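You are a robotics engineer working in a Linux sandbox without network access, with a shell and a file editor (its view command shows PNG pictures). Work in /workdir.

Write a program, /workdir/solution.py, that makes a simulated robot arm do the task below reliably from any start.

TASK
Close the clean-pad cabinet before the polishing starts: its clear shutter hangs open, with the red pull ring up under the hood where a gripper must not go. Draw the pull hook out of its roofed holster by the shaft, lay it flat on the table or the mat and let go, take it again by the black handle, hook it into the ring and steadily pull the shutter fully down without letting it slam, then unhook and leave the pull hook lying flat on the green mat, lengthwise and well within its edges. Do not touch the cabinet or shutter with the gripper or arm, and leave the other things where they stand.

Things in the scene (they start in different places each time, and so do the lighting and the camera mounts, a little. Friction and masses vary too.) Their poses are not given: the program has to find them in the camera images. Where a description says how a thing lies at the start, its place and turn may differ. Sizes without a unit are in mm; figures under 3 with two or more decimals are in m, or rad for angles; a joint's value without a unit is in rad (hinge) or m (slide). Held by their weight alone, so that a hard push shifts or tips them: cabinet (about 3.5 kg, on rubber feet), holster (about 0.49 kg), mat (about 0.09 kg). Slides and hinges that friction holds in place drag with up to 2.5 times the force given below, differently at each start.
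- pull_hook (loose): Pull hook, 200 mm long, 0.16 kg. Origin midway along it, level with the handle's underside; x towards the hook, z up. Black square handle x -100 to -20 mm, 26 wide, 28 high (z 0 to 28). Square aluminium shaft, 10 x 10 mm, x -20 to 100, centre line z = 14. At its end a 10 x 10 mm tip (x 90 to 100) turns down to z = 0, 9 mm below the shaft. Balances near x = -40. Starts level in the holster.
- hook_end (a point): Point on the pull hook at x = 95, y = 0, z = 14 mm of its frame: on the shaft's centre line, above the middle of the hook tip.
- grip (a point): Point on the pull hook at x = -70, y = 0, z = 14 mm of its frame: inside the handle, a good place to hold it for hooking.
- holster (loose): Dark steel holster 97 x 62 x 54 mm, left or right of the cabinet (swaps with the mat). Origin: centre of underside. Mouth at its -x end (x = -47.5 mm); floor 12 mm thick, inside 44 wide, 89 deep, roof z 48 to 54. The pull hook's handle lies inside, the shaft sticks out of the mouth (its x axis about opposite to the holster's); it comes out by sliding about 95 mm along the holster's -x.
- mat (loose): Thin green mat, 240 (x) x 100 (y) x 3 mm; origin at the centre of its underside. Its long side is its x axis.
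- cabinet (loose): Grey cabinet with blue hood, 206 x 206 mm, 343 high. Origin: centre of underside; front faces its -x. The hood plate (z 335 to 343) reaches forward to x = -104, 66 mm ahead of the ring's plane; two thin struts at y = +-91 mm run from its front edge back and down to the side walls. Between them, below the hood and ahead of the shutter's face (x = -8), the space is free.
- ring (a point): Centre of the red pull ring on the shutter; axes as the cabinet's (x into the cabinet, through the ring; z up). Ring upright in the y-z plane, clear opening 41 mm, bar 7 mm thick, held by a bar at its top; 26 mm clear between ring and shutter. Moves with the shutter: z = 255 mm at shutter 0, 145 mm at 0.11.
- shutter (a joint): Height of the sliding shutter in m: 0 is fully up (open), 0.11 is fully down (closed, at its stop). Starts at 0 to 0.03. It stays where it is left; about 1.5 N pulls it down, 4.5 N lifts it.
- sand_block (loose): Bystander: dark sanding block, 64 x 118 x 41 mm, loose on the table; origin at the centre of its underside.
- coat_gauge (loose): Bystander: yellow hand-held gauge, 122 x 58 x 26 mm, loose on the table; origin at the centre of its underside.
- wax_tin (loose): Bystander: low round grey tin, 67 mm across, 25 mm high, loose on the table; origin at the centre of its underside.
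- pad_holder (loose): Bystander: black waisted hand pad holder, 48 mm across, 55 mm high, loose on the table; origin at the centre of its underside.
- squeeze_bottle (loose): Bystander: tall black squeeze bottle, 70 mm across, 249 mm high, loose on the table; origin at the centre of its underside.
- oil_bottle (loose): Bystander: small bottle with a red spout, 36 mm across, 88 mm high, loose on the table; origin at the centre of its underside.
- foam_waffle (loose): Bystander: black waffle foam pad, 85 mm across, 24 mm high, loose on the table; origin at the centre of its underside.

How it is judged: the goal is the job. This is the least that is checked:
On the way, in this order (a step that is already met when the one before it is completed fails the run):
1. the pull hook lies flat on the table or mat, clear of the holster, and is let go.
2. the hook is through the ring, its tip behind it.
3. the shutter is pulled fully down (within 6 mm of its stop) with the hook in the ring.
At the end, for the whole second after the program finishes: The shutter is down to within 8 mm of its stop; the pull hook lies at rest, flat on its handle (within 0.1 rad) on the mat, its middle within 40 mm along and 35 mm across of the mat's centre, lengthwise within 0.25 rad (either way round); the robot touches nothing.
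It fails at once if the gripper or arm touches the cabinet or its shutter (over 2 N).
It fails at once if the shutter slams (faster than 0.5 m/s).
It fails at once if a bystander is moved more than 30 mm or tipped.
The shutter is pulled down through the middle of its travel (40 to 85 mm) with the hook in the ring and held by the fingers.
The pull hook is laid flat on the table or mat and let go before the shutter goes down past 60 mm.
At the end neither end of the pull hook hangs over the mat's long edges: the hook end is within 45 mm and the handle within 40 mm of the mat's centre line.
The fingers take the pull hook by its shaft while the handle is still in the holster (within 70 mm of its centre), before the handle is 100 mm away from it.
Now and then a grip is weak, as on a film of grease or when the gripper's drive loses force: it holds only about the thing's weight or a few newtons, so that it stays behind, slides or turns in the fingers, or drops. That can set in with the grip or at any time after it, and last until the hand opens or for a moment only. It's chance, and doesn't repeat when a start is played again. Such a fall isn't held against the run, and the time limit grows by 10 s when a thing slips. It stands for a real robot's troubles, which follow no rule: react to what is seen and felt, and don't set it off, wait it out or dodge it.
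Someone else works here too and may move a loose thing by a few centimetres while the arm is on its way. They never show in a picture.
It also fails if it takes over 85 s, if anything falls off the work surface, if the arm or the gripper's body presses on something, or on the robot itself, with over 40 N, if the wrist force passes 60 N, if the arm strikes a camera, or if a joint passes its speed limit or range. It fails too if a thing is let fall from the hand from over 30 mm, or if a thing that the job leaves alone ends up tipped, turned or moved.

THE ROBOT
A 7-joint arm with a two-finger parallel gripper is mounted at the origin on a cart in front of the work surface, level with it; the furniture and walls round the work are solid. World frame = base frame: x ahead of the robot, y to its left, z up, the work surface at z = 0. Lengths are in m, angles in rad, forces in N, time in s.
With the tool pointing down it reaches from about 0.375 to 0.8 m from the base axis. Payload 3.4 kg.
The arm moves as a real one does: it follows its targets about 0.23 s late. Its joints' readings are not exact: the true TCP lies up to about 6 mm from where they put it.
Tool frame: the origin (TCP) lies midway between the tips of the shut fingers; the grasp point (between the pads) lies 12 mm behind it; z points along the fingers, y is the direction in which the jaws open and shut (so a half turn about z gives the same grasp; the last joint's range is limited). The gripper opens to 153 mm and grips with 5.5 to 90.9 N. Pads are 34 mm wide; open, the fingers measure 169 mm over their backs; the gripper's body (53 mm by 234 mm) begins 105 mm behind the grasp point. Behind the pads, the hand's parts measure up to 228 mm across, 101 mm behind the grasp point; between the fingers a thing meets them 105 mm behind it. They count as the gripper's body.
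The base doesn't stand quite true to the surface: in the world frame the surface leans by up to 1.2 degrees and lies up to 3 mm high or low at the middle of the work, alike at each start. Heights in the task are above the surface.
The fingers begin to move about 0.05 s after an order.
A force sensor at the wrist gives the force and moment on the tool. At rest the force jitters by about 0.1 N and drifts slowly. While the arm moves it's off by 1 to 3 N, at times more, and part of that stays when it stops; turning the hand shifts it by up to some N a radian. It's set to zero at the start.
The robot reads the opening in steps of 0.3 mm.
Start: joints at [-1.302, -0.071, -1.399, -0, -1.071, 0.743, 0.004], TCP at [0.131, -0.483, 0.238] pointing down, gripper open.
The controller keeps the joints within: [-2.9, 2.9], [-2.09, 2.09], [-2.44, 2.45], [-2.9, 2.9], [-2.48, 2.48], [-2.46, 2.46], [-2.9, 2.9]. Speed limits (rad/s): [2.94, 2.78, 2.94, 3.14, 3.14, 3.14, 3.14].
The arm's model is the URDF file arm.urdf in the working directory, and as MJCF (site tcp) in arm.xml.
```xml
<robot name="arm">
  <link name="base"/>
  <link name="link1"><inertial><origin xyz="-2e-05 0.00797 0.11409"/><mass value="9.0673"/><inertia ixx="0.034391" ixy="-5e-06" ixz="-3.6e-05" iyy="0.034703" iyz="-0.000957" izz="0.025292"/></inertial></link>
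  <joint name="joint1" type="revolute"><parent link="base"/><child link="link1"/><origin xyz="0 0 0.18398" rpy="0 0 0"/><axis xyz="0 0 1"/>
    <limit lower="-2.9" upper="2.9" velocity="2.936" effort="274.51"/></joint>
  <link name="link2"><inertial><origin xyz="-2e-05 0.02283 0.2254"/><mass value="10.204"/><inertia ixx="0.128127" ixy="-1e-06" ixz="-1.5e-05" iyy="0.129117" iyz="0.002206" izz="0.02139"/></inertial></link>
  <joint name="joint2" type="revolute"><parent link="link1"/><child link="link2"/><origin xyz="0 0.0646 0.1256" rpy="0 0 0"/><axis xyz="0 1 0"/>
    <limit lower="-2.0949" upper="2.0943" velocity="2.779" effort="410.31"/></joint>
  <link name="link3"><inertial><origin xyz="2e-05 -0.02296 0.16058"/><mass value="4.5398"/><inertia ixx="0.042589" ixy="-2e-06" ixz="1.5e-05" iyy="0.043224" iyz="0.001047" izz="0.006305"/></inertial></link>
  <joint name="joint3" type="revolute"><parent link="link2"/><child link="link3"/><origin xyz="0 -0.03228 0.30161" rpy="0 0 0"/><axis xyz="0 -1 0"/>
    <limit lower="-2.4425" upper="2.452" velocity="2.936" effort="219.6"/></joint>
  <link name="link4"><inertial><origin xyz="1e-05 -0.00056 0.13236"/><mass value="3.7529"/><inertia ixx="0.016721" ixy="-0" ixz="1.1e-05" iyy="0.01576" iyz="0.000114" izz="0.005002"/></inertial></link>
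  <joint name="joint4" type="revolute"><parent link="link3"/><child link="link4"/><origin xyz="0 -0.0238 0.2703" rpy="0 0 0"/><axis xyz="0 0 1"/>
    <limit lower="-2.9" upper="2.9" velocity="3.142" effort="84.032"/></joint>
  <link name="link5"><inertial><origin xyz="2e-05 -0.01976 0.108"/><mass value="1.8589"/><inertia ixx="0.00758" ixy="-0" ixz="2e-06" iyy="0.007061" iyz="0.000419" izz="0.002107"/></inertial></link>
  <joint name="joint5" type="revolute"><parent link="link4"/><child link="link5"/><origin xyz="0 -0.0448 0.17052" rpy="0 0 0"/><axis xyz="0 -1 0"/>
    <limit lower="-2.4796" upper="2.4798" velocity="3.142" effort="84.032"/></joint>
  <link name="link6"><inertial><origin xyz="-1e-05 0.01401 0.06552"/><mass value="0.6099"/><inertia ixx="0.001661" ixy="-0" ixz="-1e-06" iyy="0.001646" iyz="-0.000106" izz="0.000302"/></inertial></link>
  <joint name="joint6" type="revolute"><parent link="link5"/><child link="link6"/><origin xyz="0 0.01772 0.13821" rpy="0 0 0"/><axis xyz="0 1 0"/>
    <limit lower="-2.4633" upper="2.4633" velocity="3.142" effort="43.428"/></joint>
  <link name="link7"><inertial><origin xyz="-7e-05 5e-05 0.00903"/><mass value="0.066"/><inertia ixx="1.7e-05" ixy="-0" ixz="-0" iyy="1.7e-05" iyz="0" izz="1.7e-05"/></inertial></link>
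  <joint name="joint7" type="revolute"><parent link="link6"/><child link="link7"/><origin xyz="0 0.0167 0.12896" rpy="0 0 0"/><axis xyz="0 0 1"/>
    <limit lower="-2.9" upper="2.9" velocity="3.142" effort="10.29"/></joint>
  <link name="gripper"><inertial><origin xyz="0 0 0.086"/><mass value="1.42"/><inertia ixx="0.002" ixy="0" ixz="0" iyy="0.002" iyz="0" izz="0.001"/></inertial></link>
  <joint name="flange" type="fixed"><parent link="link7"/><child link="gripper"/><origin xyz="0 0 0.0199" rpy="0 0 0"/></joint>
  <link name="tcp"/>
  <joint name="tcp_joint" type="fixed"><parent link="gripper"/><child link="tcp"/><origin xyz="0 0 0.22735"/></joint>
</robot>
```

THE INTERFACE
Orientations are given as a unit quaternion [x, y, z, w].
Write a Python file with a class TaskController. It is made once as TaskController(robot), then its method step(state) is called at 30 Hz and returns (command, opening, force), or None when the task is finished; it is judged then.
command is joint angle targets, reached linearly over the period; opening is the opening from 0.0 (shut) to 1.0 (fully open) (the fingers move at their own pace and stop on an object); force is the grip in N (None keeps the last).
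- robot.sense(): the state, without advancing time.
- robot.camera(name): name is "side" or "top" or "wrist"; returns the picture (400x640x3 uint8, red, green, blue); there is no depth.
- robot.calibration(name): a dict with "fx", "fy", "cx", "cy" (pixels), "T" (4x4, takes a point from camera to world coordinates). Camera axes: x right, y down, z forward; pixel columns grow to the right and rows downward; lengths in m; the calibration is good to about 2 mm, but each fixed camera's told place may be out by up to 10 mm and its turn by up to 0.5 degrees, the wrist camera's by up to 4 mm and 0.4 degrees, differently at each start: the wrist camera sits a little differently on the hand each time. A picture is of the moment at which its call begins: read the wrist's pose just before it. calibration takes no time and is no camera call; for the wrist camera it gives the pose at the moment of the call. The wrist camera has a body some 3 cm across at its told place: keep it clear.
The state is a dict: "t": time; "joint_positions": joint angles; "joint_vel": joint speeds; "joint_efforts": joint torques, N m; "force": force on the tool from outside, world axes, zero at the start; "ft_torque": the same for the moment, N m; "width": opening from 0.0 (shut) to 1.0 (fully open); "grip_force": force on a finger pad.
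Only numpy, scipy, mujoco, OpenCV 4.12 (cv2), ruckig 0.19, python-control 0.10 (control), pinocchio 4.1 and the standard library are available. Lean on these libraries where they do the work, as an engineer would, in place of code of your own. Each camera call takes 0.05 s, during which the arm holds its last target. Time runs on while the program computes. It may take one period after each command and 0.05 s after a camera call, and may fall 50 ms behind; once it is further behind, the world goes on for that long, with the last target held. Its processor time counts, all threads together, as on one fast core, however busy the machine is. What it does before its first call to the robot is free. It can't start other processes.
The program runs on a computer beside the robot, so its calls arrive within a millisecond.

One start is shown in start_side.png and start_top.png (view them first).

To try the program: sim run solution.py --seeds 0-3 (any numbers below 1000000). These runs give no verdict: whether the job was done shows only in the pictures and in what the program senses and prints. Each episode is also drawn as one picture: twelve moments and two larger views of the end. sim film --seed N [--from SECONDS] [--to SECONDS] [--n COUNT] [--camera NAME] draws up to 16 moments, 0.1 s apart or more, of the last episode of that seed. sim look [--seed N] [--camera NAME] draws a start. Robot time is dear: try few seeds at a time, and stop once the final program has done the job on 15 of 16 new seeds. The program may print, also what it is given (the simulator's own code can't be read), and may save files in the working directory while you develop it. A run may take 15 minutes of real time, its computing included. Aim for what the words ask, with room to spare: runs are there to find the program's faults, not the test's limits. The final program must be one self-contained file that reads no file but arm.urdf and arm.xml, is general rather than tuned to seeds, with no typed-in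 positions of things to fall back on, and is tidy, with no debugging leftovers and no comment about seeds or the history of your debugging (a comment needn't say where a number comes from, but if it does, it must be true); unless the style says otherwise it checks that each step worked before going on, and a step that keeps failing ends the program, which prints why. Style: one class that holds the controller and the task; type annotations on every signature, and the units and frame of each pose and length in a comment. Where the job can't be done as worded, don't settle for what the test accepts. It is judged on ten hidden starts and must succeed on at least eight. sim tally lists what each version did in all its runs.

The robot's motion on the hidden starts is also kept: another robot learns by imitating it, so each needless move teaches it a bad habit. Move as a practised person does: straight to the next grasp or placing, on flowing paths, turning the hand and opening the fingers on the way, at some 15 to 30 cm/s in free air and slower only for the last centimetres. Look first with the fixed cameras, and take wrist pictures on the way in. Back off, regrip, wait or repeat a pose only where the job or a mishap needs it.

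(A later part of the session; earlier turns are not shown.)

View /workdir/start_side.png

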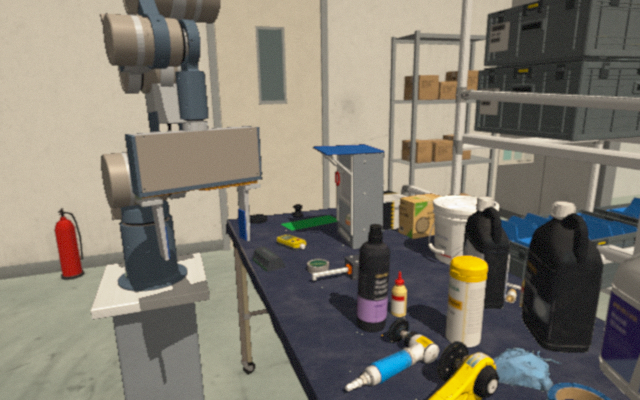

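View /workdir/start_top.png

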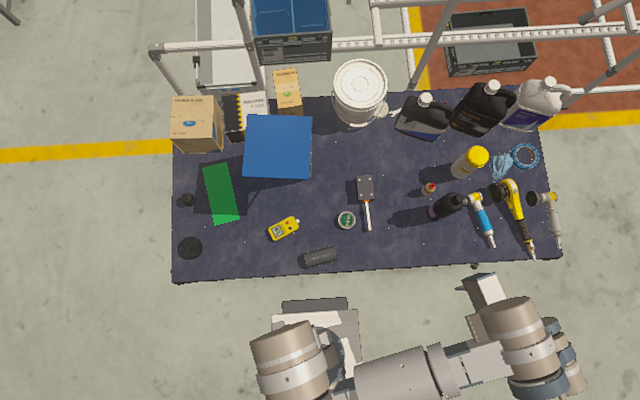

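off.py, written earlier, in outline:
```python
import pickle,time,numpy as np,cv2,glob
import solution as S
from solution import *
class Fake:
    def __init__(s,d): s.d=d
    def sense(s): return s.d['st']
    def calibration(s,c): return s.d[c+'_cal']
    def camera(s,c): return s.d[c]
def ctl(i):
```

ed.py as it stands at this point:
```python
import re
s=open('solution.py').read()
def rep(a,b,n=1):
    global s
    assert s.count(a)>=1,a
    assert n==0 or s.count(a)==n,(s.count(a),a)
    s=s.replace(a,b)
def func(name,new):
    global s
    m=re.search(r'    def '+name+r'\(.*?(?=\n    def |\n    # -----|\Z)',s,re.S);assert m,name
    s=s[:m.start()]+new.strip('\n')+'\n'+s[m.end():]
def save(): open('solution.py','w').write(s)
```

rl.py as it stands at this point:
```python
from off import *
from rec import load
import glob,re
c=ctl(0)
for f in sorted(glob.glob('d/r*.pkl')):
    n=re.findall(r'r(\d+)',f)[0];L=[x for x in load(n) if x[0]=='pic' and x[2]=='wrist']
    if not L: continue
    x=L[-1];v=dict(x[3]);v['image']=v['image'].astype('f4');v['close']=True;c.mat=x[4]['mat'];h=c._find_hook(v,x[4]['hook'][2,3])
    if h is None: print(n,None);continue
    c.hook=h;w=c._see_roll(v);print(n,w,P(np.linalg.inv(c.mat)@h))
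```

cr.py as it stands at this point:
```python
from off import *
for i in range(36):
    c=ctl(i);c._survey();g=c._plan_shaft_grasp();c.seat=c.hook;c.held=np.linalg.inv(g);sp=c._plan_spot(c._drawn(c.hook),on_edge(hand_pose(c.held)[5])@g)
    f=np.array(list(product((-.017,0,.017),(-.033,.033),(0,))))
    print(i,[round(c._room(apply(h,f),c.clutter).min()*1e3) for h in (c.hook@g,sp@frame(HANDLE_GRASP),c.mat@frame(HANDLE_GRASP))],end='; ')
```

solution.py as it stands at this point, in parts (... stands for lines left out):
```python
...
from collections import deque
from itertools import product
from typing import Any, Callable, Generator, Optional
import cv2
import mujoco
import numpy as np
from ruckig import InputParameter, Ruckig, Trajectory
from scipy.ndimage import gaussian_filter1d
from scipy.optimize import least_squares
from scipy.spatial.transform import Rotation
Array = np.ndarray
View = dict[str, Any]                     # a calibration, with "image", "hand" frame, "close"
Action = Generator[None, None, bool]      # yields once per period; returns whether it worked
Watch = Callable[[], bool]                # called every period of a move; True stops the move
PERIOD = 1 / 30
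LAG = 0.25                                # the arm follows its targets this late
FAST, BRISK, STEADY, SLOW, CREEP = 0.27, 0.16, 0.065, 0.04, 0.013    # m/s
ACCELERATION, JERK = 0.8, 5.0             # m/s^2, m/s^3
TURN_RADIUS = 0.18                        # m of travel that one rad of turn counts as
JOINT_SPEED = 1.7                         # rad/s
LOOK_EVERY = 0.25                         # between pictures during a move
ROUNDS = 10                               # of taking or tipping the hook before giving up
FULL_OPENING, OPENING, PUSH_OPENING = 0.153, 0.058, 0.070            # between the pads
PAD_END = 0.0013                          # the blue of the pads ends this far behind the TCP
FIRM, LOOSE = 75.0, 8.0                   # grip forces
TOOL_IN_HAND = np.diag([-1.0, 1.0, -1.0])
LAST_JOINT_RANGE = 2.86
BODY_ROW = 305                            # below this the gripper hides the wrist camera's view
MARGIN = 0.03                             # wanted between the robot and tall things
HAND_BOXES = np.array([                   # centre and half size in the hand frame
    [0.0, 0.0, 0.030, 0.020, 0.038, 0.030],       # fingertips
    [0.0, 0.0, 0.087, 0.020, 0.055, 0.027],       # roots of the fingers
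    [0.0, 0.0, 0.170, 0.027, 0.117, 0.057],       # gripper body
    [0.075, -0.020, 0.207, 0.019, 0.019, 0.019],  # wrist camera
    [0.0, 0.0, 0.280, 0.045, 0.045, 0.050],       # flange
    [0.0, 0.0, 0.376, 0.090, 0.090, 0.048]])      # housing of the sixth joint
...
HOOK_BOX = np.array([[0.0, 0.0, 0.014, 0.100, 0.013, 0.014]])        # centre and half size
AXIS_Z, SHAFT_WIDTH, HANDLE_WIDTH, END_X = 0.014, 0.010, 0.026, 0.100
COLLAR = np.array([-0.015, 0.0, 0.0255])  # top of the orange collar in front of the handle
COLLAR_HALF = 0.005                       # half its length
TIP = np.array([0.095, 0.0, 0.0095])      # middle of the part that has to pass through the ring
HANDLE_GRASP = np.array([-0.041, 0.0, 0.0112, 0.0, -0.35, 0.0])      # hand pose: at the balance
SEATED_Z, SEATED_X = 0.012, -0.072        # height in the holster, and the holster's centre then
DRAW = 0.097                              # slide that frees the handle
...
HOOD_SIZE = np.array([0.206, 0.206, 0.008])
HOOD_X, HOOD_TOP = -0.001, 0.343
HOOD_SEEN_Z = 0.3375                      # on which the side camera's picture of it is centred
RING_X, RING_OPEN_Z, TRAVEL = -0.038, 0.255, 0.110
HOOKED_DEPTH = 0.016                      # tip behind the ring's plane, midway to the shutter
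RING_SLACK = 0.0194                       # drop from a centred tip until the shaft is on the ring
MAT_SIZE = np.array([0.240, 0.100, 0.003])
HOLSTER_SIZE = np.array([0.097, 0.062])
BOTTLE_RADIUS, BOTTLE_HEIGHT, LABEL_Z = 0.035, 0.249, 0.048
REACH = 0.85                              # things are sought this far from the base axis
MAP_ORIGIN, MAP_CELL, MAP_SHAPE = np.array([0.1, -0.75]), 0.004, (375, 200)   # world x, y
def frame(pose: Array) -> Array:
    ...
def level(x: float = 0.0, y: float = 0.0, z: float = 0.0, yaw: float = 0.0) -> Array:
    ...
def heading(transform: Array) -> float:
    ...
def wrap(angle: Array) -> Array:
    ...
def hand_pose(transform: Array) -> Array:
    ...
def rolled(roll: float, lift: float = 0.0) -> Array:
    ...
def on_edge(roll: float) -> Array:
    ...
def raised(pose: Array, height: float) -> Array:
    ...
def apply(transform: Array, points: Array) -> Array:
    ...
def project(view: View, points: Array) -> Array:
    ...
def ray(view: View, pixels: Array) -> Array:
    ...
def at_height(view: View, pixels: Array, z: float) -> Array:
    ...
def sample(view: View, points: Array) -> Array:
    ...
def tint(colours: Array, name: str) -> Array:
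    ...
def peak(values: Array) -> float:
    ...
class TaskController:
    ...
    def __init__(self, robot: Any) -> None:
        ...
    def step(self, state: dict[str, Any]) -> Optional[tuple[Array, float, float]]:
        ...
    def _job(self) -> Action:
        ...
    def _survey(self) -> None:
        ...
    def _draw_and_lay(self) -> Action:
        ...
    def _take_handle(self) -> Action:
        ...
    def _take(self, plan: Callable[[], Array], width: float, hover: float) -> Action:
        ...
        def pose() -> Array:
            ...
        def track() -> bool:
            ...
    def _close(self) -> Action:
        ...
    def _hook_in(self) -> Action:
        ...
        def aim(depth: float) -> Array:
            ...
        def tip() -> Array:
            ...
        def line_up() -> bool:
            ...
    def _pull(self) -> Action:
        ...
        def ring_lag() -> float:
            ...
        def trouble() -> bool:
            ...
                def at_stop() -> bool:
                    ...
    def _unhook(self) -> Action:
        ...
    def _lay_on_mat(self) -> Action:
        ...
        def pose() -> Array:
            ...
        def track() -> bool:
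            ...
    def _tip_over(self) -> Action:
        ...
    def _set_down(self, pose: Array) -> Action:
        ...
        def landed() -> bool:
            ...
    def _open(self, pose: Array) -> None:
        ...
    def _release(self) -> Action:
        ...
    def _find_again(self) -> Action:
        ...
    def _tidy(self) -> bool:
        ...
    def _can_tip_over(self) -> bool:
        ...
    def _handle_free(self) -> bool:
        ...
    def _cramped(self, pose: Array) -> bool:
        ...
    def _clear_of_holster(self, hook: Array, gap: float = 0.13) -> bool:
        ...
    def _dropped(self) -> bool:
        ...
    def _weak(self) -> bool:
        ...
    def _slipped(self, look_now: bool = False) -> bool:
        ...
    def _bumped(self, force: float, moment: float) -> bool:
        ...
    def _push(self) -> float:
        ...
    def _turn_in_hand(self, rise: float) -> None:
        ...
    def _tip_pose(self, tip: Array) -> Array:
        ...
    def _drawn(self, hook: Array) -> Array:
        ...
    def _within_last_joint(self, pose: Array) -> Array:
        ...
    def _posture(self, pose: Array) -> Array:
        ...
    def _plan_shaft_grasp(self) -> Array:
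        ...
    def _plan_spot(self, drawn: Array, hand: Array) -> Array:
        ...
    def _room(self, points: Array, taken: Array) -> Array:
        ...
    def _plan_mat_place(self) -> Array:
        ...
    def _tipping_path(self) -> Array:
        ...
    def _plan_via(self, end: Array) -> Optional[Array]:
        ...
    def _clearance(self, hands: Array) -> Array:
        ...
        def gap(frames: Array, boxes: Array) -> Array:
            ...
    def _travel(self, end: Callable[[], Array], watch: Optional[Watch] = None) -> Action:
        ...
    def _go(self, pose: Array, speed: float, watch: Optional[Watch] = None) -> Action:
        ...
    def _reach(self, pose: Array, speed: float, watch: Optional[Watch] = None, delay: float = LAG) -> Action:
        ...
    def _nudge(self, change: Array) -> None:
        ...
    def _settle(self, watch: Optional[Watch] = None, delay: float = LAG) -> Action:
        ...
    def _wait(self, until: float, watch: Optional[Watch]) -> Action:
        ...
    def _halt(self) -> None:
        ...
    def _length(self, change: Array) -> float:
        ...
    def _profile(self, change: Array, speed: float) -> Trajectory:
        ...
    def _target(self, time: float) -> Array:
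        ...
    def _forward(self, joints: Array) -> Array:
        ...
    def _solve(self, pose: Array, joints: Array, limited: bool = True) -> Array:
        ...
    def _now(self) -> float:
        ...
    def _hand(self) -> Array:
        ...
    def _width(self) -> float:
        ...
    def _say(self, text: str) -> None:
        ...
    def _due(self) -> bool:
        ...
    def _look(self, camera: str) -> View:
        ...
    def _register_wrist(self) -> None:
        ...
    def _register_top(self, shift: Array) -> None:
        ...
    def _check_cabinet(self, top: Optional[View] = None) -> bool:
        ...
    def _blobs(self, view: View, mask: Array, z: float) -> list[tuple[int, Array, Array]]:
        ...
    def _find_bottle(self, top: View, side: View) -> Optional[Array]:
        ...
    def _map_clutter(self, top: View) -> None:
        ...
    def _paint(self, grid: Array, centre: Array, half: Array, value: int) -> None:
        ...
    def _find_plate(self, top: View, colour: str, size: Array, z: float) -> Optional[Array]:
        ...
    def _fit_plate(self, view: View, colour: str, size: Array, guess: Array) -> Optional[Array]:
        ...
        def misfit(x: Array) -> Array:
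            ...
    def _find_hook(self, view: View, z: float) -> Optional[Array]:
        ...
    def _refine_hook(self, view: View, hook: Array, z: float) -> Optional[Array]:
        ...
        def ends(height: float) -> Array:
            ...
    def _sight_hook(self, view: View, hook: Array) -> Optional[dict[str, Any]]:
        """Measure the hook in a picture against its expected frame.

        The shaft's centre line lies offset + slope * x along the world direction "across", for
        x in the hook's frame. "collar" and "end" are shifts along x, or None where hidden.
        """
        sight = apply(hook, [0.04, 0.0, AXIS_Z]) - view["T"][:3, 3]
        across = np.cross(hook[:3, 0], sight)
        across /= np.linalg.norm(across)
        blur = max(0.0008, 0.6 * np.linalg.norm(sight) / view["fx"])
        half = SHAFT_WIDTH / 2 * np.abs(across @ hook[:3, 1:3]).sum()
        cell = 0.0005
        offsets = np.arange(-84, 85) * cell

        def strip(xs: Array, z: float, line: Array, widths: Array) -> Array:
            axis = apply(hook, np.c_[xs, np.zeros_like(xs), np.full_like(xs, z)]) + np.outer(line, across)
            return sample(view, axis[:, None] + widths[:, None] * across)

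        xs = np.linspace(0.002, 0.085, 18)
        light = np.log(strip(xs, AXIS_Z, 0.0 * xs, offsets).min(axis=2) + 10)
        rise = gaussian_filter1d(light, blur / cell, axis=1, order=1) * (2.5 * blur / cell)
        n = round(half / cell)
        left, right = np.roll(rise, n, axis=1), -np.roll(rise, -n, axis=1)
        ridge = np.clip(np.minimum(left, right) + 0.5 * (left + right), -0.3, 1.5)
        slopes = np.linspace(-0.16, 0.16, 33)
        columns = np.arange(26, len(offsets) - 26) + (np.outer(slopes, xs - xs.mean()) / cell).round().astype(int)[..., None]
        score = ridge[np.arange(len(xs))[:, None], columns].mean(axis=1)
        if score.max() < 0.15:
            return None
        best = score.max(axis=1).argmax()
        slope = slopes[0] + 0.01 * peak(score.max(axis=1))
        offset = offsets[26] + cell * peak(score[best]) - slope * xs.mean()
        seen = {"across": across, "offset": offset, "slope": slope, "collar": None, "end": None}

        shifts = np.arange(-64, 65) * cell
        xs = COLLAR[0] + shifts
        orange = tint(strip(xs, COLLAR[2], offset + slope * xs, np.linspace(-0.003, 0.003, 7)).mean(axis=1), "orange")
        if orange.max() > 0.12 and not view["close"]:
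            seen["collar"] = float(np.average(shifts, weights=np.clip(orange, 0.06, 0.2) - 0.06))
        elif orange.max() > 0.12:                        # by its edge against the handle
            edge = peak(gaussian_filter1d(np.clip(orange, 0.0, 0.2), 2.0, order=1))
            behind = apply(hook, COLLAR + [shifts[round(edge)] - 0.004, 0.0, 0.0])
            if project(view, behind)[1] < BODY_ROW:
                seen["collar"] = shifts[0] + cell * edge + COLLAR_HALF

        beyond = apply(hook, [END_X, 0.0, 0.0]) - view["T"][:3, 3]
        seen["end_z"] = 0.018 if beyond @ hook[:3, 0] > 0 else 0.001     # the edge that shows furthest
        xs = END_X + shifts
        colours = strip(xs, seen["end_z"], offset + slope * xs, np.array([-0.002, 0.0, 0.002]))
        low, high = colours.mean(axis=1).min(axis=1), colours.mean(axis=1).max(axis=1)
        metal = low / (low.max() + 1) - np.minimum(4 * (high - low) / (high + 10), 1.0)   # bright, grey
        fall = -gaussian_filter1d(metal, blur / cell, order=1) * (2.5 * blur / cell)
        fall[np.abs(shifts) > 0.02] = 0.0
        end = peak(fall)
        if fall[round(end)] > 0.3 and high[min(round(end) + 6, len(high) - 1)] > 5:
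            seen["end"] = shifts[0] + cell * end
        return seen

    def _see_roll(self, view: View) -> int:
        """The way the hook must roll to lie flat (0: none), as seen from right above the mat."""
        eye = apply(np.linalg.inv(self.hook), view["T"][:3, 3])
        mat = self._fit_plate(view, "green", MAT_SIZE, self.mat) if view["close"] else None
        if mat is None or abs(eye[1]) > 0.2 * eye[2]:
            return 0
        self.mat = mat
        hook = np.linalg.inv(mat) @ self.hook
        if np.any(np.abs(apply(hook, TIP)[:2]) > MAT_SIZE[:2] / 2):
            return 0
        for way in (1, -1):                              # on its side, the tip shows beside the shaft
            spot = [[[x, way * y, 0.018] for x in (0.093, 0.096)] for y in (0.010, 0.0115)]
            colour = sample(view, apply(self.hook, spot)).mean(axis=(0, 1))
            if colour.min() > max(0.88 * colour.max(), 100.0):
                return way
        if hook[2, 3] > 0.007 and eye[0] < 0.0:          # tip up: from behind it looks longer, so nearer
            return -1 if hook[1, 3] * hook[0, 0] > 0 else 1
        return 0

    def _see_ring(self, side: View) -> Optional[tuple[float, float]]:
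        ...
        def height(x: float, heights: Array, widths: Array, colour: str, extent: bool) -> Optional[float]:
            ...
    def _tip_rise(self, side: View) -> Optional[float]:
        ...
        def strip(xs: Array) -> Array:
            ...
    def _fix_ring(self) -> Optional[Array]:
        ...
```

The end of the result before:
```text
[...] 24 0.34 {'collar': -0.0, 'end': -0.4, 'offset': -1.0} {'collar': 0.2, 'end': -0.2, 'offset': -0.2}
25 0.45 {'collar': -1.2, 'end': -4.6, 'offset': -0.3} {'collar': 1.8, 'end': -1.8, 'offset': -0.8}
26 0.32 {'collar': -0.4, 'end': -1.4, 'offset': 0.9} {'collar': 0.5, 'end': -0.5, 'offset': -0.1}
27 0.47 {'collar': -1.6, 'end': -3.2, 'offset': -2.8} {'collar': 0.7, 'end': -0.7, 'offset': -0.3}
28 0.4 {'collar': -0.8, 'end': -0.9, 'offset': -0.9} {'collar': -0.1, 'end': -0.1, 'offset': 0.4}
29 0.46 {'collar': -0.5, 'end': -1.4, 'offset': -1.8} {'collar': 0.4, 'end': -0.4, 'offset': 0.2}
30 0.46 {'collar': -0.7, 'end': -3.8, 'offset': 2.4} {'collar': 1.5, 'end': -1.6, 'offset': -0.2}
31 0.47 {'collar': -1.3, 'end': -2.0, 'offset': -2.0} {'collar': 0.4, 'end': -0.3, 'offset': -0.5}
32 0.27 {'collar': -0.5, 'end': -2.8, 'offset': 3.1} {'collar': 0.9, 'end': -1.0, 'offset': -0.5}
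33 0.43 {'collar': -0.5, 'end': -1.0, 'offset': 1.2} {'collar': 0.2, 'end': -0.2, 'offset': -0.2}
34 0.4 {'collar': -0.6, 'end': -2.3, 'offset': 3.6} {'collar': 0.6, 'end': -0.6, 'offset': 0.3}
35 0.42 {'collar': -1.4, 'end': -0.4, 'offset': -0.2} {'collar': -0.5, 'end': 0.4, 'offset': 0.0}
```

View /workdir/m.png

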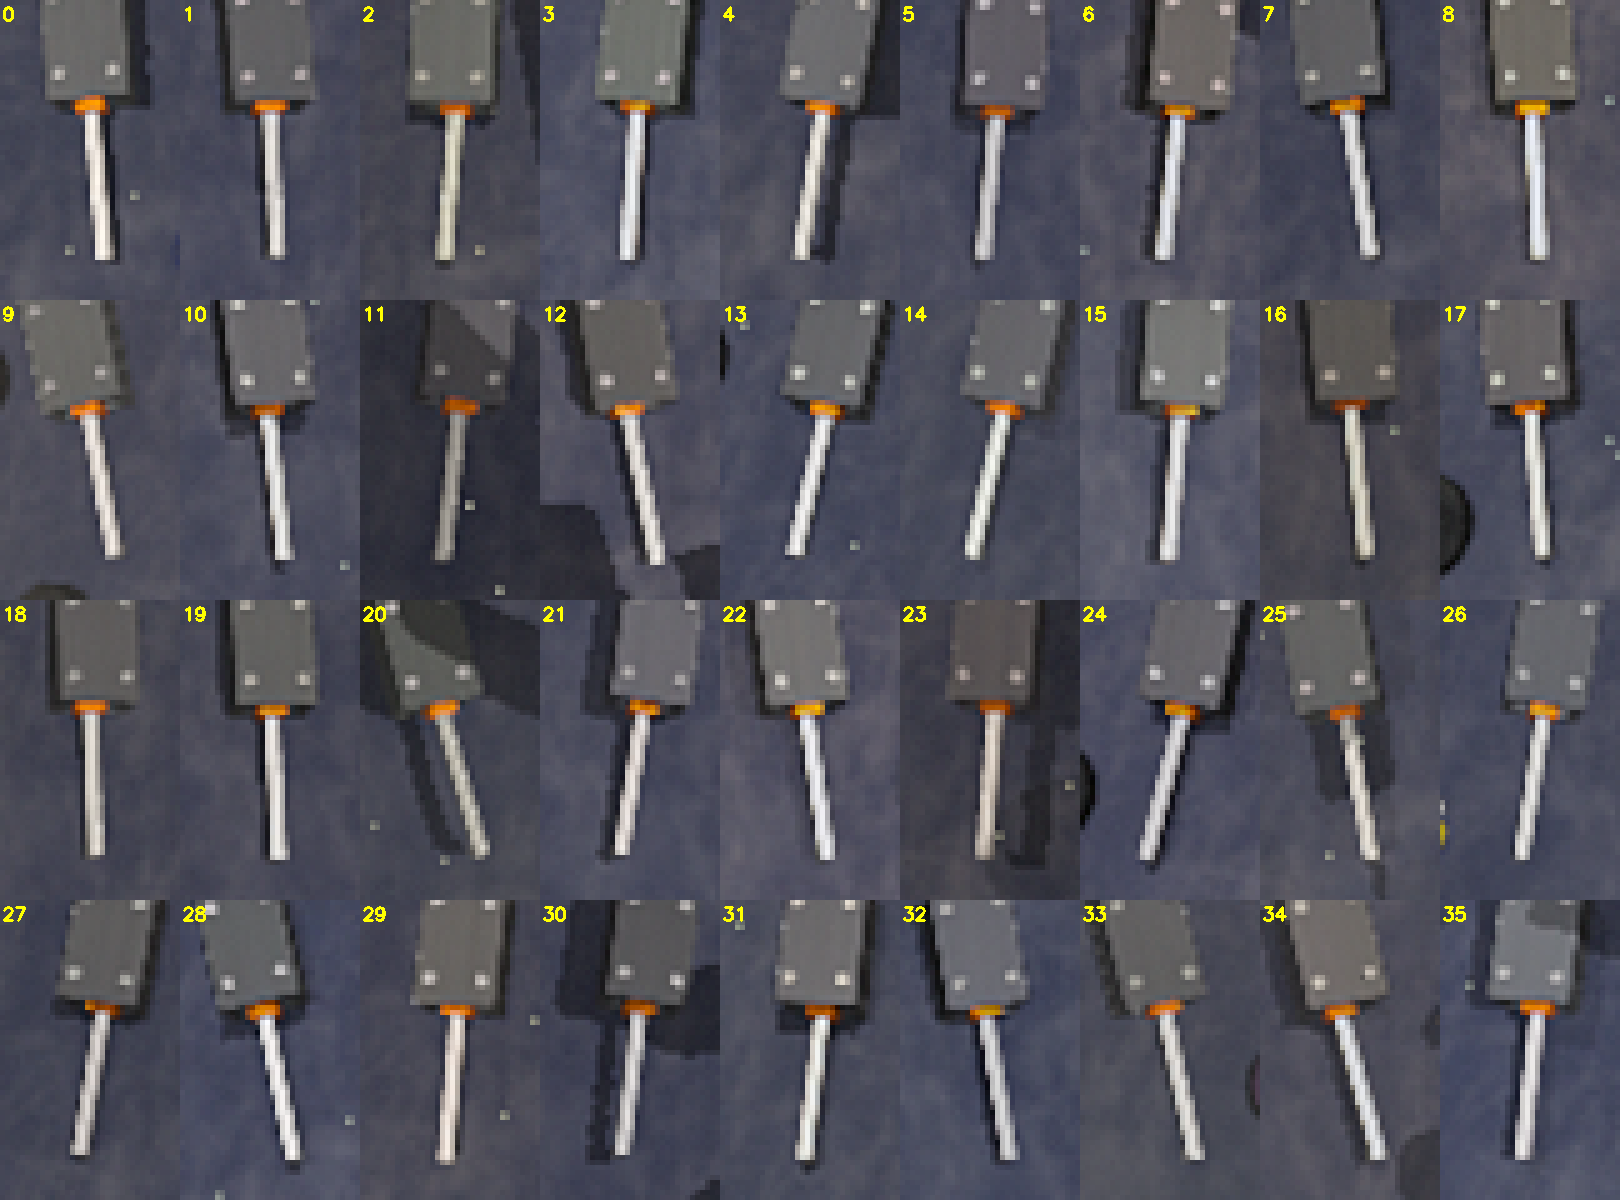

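```bash
cd /workdir && cat > wb.py <<'EOF'
from off import *
np.set_printoptions(precision=2)
for i in range(36):
    c=ctl(i);v=c._look('top');w=c._look('wrist');s=c._look('side')
    g=np.mgrid[.35:.75:40j,-.4:.4:80j,0:1][:,:,:,0].transpose(1,2,0)
    t=np.median(sample(v,g).reshape(-1,3),0)
    fl=np.median(v['image'][280:390,10:150].reshape(-1,3),0)
    wall=np.median(s['image'][10:100,30:200].reshape(-1,3),0)
    b=np.median(w['image'][370:395,100:500].reshape(-1,3),0)
    h=c._find_hook(v,SEATED_Z)
    sh=np.median(sample(v,apply(h,[[[x,0,.019] for x in np.linspace(.02,.08,10)]]))[0],0) if h is not None else np.ones(3)
    print(i,'table',t,t/t[1],round(float(tint(t,'blue')),2),'floor',fl/fl[1],'wall',wall/wall[1],'body',b/b[1],'shaft',sh/sh[1])
EOF
python3 wb.py; time sim look --seed 300 --camera top
```

```text
0 table [70.48 74.99 88.1 ] [0.94 1.   1.17] 0.16 floor [0.98 1.   0.92] wall [1.03 1.   0.92] body [1.03 1.   0.93] shaft [1.03 1.   0.96]
1 table [71.66 75.2  91.19] [0.95 1.   1.21] 0.18 floor [0.98 1.   0.94] wall [1.03 1.   0.92] body [1.07 1.   0.92] shaft [1.02 1.   0.98]
2 table [69.71 72.14 81.4 ] [0.97 1.   1.13] 0.11 floor [1.   1.   0.88] wall [1.06 1.   0.86] body [1.1  1.   0.91] shaft [1.02 1.   0.91]
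3 table [79.89 84.9  99.88] [0.94 1.   1.18] 0.16 floor [0.93 1.   0.99] wall [1.04 1.   0.89] body [1.07 1.   0.94] shaft [0.99 1.   1.01]
4 table [70.69 76.2  88.62] [0.93 1.   1.16] 0.15 floor [0.98 1.   0.91] wall [1.03 1.   0.91] body [1.08 1.   0.93] shaft [1.02 1.   0.96]
5 table [68.82 74.28 90.31] [0.93 1.   1.22] 0.19 floor [0.94 1.   0.98] wall [1.02 1.   0.95] body [1.06 1.   0.94] shaft [1.01 1.   1.01]
6 table [78.07 80.69 93.78] [0.97 1.   1.16] 0.14 floor [0.93 1.   0.99] wall [1.08 1.   0.88] body [1.08 1.   0.89] shaft [0.99 1.   1.02]
7 table [65.27 69.67 85.34] [0.94 1.   1.23] 0.19 floor [0.94 1.   0.95] wall [1.02 1.   0.92] body [1.07 1.   0.93] shaft [1. 1. 1.]
8 table [82.65 83.49 93.98] [0.99 1.   1.13] 0.1 floor [0.92 1.   0.97] wall [1.08 1.   0.86] body [1.11 1.   0.89] shaft [0.98 1.   1.03]
9 table [75.74 78.12 89.97] [0.97 1.   1.15] 0.13 floor [1.   1.   0.91] wall [1.06 1.   0.87] body [1.09 1.   0.9 ] shaft [1.04 1.   0.97]
10 table [72.55 76.78 91.97] [0.94 1.   1.2 ] 0.17 floor [0.94 1.   0.96] wall [1.04 1.   0.91] body [1.06 1.   0.93] shaft [1.   1.   0.99]
11 table [62.97 68.95 83.94] [0.91 1.   1.22] 0.19 floor [0.98 1.   0.93] wall [1.04 1.   0.91] body [1.08 1.   0.94] shaft [1.03 1.   0.95]
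12 table [73.75 77.59 90.67] [0.95 1.   1.17] 0.15 floor [0.99 1.   0.91] wall [1.05 1.   0.89] body [1.07 1.   0.92] shaft [1.02 1.   0.98]
13 table [73.24 77.07 94.31] [0.95 1.   1.22] 0.18 floor [0.95 1.   0.95] wall [1.02 1.   0.93] body [1.07 1.   0.97] shaft [1. 1. 1.]
14 table [72.19 77.38 91.4 ] [0.93 1.   1.18] 0.16 floor [0.96 1.   0.93] wall [1.02 1.   0.93] body [1.05 1.   0.95] shaft [1.   1.   0.97]
15 table [ 83.65  88.5  102.54] [0.95 1.   1.16] 0.15 floor [0.94 1.   0.98] wall [1.03 1.   0.9 ] body [1.07 1.   0.93] shaft [1. 1. 1.]
16 table [66.93 69.32 76.08] [0.97 1.   1.1 ] 0.09 floor [0.93 1.   0.87] wall [1.09 1.   0.84] body [1.1  1.   0.89] shaft [1. 1. 1.]
17 table [74.41 80.26 94.55] [0.93 1.   1.18] 0.16 floor [0.93 1.   0.98] wall [1.04 1.   0.89] body [1.06 1.   0.94] shaft [1.01 1.   0.97]
18 table [67.63 70.94 82.14] [0.95 1.   1.16] 0.14 floor [0.99 1.   0.9 ] wall [1.05 1.   0.9 ] body [1.07 1.   0.9 ] shaft [1.03 1.   0.96]
19 table [69.34 72.73 85.06] [0.95 1.   1.17] 0.15 floor [0.96 1.   0.92] wall [1.03 1.   0.9 ] body [1.06 1.   0.92] shaft [1.02 1.   0.98]
20 table [60.66 66.77 78.74] [0.91 1.   1.18] 0.17 floor [0.98 1.   0.92] wall [1.02 1.   0.93] body [1.07 1.   0.93] shaft [1.02 1.   0.95]
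21 table [72.52 76.86 91.44] [0.94 1.   1.19] 0.17 floor [0.94 1.   0.94] wall [1.02 1.   0.92] body [1.08 1.   0.92] shaft [1.03 1.   0.98]
22 table [79.88 82.56 97.38] [0.97 1.   1.18] 0.15 floor [0.94 1.   0.99] wall [1.06 1.   0.89] body [1.08 1.   0.91] shaft [1.   1.   1.02]
23 table [57.68 61.47 69.96] [0.94 1.   1.14] 0.13 floor [1.01 1.   0.88] wall [1.07 1.   0.85] body [1.1  1.   0.89] shaft [1. 1. 1.]
24 table [73.56 80.59 97.  ] [0.91 1.   1.2 ] 0.19 floor [0.94 1.   0.98] wall [1.02 1.   0.92] body [1.07 1.   0.94] shaft [1.01 1.   1.01]
25 table [72.12 77.38 88.29] [0.93 1.   1.14] 0.14 floor [0.98 1.   0.92] wall [1.06 1.   0.9 ] body [1.07 1.   0.93] shaft [1.03 1.   0.96]
26 table [69.53 74.57 90.94] [0.93 1.   1.22] 0.19 floor [0.95 1.   0.94] wall [1.01 1.   0.93] body [1.05 1.   0.95] shaft [1.   1.   0.99]
27 table [64.83 69.25 82.22] [0.94 1.   1.19] 0.16 floor [0.94 1.   0.92] wall [1.02 1.   0.92] body [1.07 1.   0.95] shaft [1.03 1.   0.98]
28 table [71.81 76.38 96.2 ] [0.94 1.   1.26] 0.21 floor [0.96 1.   0.97] wall [1.   1.   0.95] body [1.06 1.   0.95] shaft [1.02 1.   1.  ]
29 table [68.84 72.92 83.96] [0.94 1.   1.15] 0.14 floor [0.99 1.   0.9 ] wall [1.04 1.   0.88] body [1.1 1.  0.9] shaft [1.05 1.   0.96]
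30 table [63.82 68.87 83.64] [0.93 1.   1.21] 0.18 floor [0.97 1.   0.94] wall [1.02 1.   0.94] body [1.04 1.   0.94] shaft [1.01 1.   1.  ]
31 table [75.81 78.28 92.4 ] [0.97 1.   1.18] 0.15 floor [0.92 1.   0.91] wall [1.04 1.   0.89] body [1.08 1.   0.91] shaft [1.   1.   0.97]
32 table [68.42 75.37 93.75] [0.91 1.   1.24] 0.21 floor [0.94 1.   0.97] wall [0.99 1.   0.92] body [1.04 1.   0.93] shaft [1. 1. 1.]
33 table [72.71 79.92 89.46] [0.91 1.   1.12] 0.13 floor [0.92 1.   0.9 ] wall [1.06 1.   0.89] body [1.09 1.   0.91] shaft [1.01 1.   0.98]
34 table [77.25 81.76 91.38] [0.94 1.   1.12] 0.12 floor [0.94 1.   0.93] wall [1.07 1.   0.89] body [1.1 1.  0.9] shaft [0.99 1.   1.01]
35 table [69.46 77.45 98.19] [0.9  1.   1.27] 0.23 floor [0.95 1.   0.97] wall [0.99 1.   0.94] body [1.05 1.   0.96] shaft [1.01 1.   1.  ]
picture: /workdir/pics/look_7.png

real	0m4.095s
user	0m0.045s
sys	0m0.008s
```

```bash
cd /workdir && cat > e13.py <<'EOF'
from ed import *
rep('''        colours = strip(xs, seen["end_z"], offset + slope * xs, np.array([-0.002, 0.0, 0.002]))
        low, high = colours.mean(axis=1).min(axis=1), colours.mean(axis=1).max(axis=1)
''','''        colours = strip(xs, seen["end_z"], offset + slope * xs, np.array([-0.002, 0.0, 0.002])).mean(axis=1)
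        white = colours[colours.min(axis=1).argmax()] + 1.0              # the shaft, in this light
        colours *= np.clip(white.mean() / white, 0.88, 1.12)
        low, high = colours.min(axis=1), colours.max(axis=1)
''')
rep("max(0.88 * colour.max(), 100.0)","max(0.8 * colour.max(), 100.0)")
save()
EOF
python3 rl.py > rl0.txt; python3 e13.py; python3 rl.py > rl1.txt; paste rl0.txt rl1.txt; python3 off.py | grep -vc " cab "; python3 cr.py; sim run dev.py --seeds 16; sim run dev.py --seeds 23
```

```text
0 0 [-1.   0.1  1.4  0.2]	0 0 [-1.   0.1  1.4  0.2]
20719492 0 [ 1.4 -0.3  1.6 -0.2]	20719492 0 [ 1.4 -0.3  1.6 -0.2]
20719626 0 [ 1.5  0.6  1.4 -0.1]	20719626 0 [ 1.5  0.6  1.4 -0.1]
20820509 0 [-11.4  17.8   2.1   0.3]	20820509 0 [-11.4  17.8   2.1   0.3]
21029913 0 [ 0.6 -0.2  2.8 -0.4]	21029913 0 [ 0.6 -0.2  2.8 -0.4]
21029915 0 [ 1.7  1.6  1.8 -0.6]	21029915 0 [ 1.7  1.6  1.8 -0.6]
21029920 0 [ 0.1 -0.3  1.3 -0.3]	21029920 0 [ 0.1 -0.3  1.3 -0.3]
21108802 0 [ 0.9  0.8  2.3 -0.1]	21108802 0 [ 0.9  0.8  2.3 -0.1]
21108932 0 [ 0.9 -1.4  2.8 -0.1]	21108932 0 [ 0.9 -1.4  2.8 -0.1]
21113394 0 [ 0.7  1.1  2.1 -0.2]	21113394 0 [ 0.7  1.1  2.  -0.2]
21114250 0 [1.4 0.2 2.7 0.3]	21114250 0 [1.4 0.2 2.7 0.3]
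21331831 0 [ 0.4  1.   2.3 -0.2]	21331831 0 [ 0.4  1.   2.3 -0.2]
21332266 0 [ 0.9 -0.2  2.2  0.2]	21332266 0 [ 0.9 -0.2  2.2  0.2]
21333264 0 [0.7 0.5 2.3 0.2]	21333264 0 [0.7 0.5 2.3 0.2]
21334331 0 [2.1 0.9 1.5 0. ]	21334331 0 [2.1 0.9 1.5 0. ]
21525454 -1 [ 0.7 -0.6  2.   0.6]	21525454 -1 [ 0.7 -0.6  2.   0.6]
21526299 None	21526299 None
21527530 0 [0.5 0.6 2.4 0.1]	21527530 0 [0.5 0.6 2.4 0.1]
21528105 0 [1.2 0.7 1.9 0.1]	21528105 0 [1.2 0.7 1.9 0.1]
21768207 0 [-132.3 -337.1   -2.6  -63.8]	21768207 0 [-132.3 -337.1   -2.7  -63.8]
21768949 0 [0.7 1.1 2.2 0. ]	21768949 0 [0.7 1.1 2.2 0. ]
22031776 0 [ 1.   1.1  1.7 -0.2]	22031776 0 [ 1.   1.1  1.7 -0.2]
0
0 [42, 67, 81]; 1 [88, 91, 77]; 2 [44, 66, 102]; 3 [115, 80, 83]; 4 [49, 28, 76]; 5 [107, 118, 86]; 6 [72, 82, 105]; 7 [57, 73, 138]; 8 [57, 71, 50]; 9 [57, 48, 109]; 10 [76, 67, 70]; 11 [40, 34, 89]; 12 [118, 19, 88]; 13 [70, 103, 134]; 14 [101, 68, 121]; 15 [96, 67, 91]; 16 [78, 57, 124]; 17 [30, 46, 141]; 18 [128, 92, 68]; 19 [87, 76, 69]; 20 [72, 46, 115]; 21 [107, 73, 148]; 22 [104, 103, 131]; 23 [21, 38, 112]; 24 [34, 69, 120]; 25 [38, 42, 61]; 26 [42, 61, 46]; 27 [65, 60, 104]; 28 [75, 74, 69]; 29 [50, 31, 99]; 30 [91, 88, 91]; 31 [92, 76, 137]; 32 [92, 33, 100]; 33 [50, 34, 87]; 34 [42, 88, 60]; 35 [76, 73, 113]; seed 16: ran (24.52 s)
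  peaks (forces smoothed over 0.04 s; joint_speed as a share of its limit): {'wrist_N': 18.72, 'joint_speed': 0.55}
  printed:
    record 22210467
      _pull 15.7-18.3 True hook [372.9 261.2   0.3  96. ] sh 111.5 ring [625.8  26.3 138.9  -3.6] w 25.5
      _find_again 22.2-23.1 True hook [ 584.1 -273.6   -4.3    3.5] sh 111.5 ring [625.8  26.3 138.9  -3.6] w 25.5
    23.2 s: shutter closed, hook on the mat
seed 16 drawn, picture: /workdir/pics/film_78_16.png
1 run
seed 23: ran (28.62 s)
  peaks (forces smoothed over 0.04 s; joint_speed as a share of its limit): {'wrist_N': 18.67, 'joint_speed': 0.54}; upsets: ['cabinet was moved 27 mm at 14.9 s']
  printed:
    record 22316627
    16.3 s: the cabinet was moved
    16.3 s: the shutter stayed at 19 mm
      _pull 15.2-16.3 False hook [368.  259.1   0.9  96.2] sh 18.7 ring [622.2 -23.8 230.2  -9.4] w 25.5
      _pull 20.1-22.4 True hook [368.  259.1   0.9  96.2] sh 109.9 ring [637.7 -26.  140.3  -9.4] w 25.5
      _find_again 26.3-27.2 True hook [ 569.7 -314.9   -4.1   -4.8] sh 109.9 ring [637.7 -26.  140.3  -9.4] w 25.5
    27.3 s: shutter closed, hook on the mat
seed 23 drawn, picture: /workdir/pics/film_79_23.png
1 run
```

```bash
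cd /workdir && cat > match.py <<'EOF'
import subprocess,pickle,cv2,numpy as np
tops={i:pickle.load(open(f'd/s{i}.pkl','rb'))['top'].astype(float) for i in range(36)}
for n in (13,14,15,17,18,19,20,21,22,24,25,26):
    p=subprocess.run(f'sim look --seed {n} --camera top',shell=True,capture_output=True,text=True).stdout.split()[-1]
    im=cv2.resize(cv2.imread(p)[...,::-1],(640,400)).astype(float)
    d={i:np.abs(im-t).mean() for i,t in tops.items()};b=min(d,key=d.get);print(n,b,round(d[b],1))
EOF
python3 match.py
```

View /workdir/pics/film_79_23.png

```text
13 14 0.0
14 12 0.0
15 15 0.0
17 16 0.0
18 18 0.0
19 19 0.0
20 20 0.0
21 21 0.0
22 22 0.0
24 24 0.0
25 25 0.0
26 26 0.0
```

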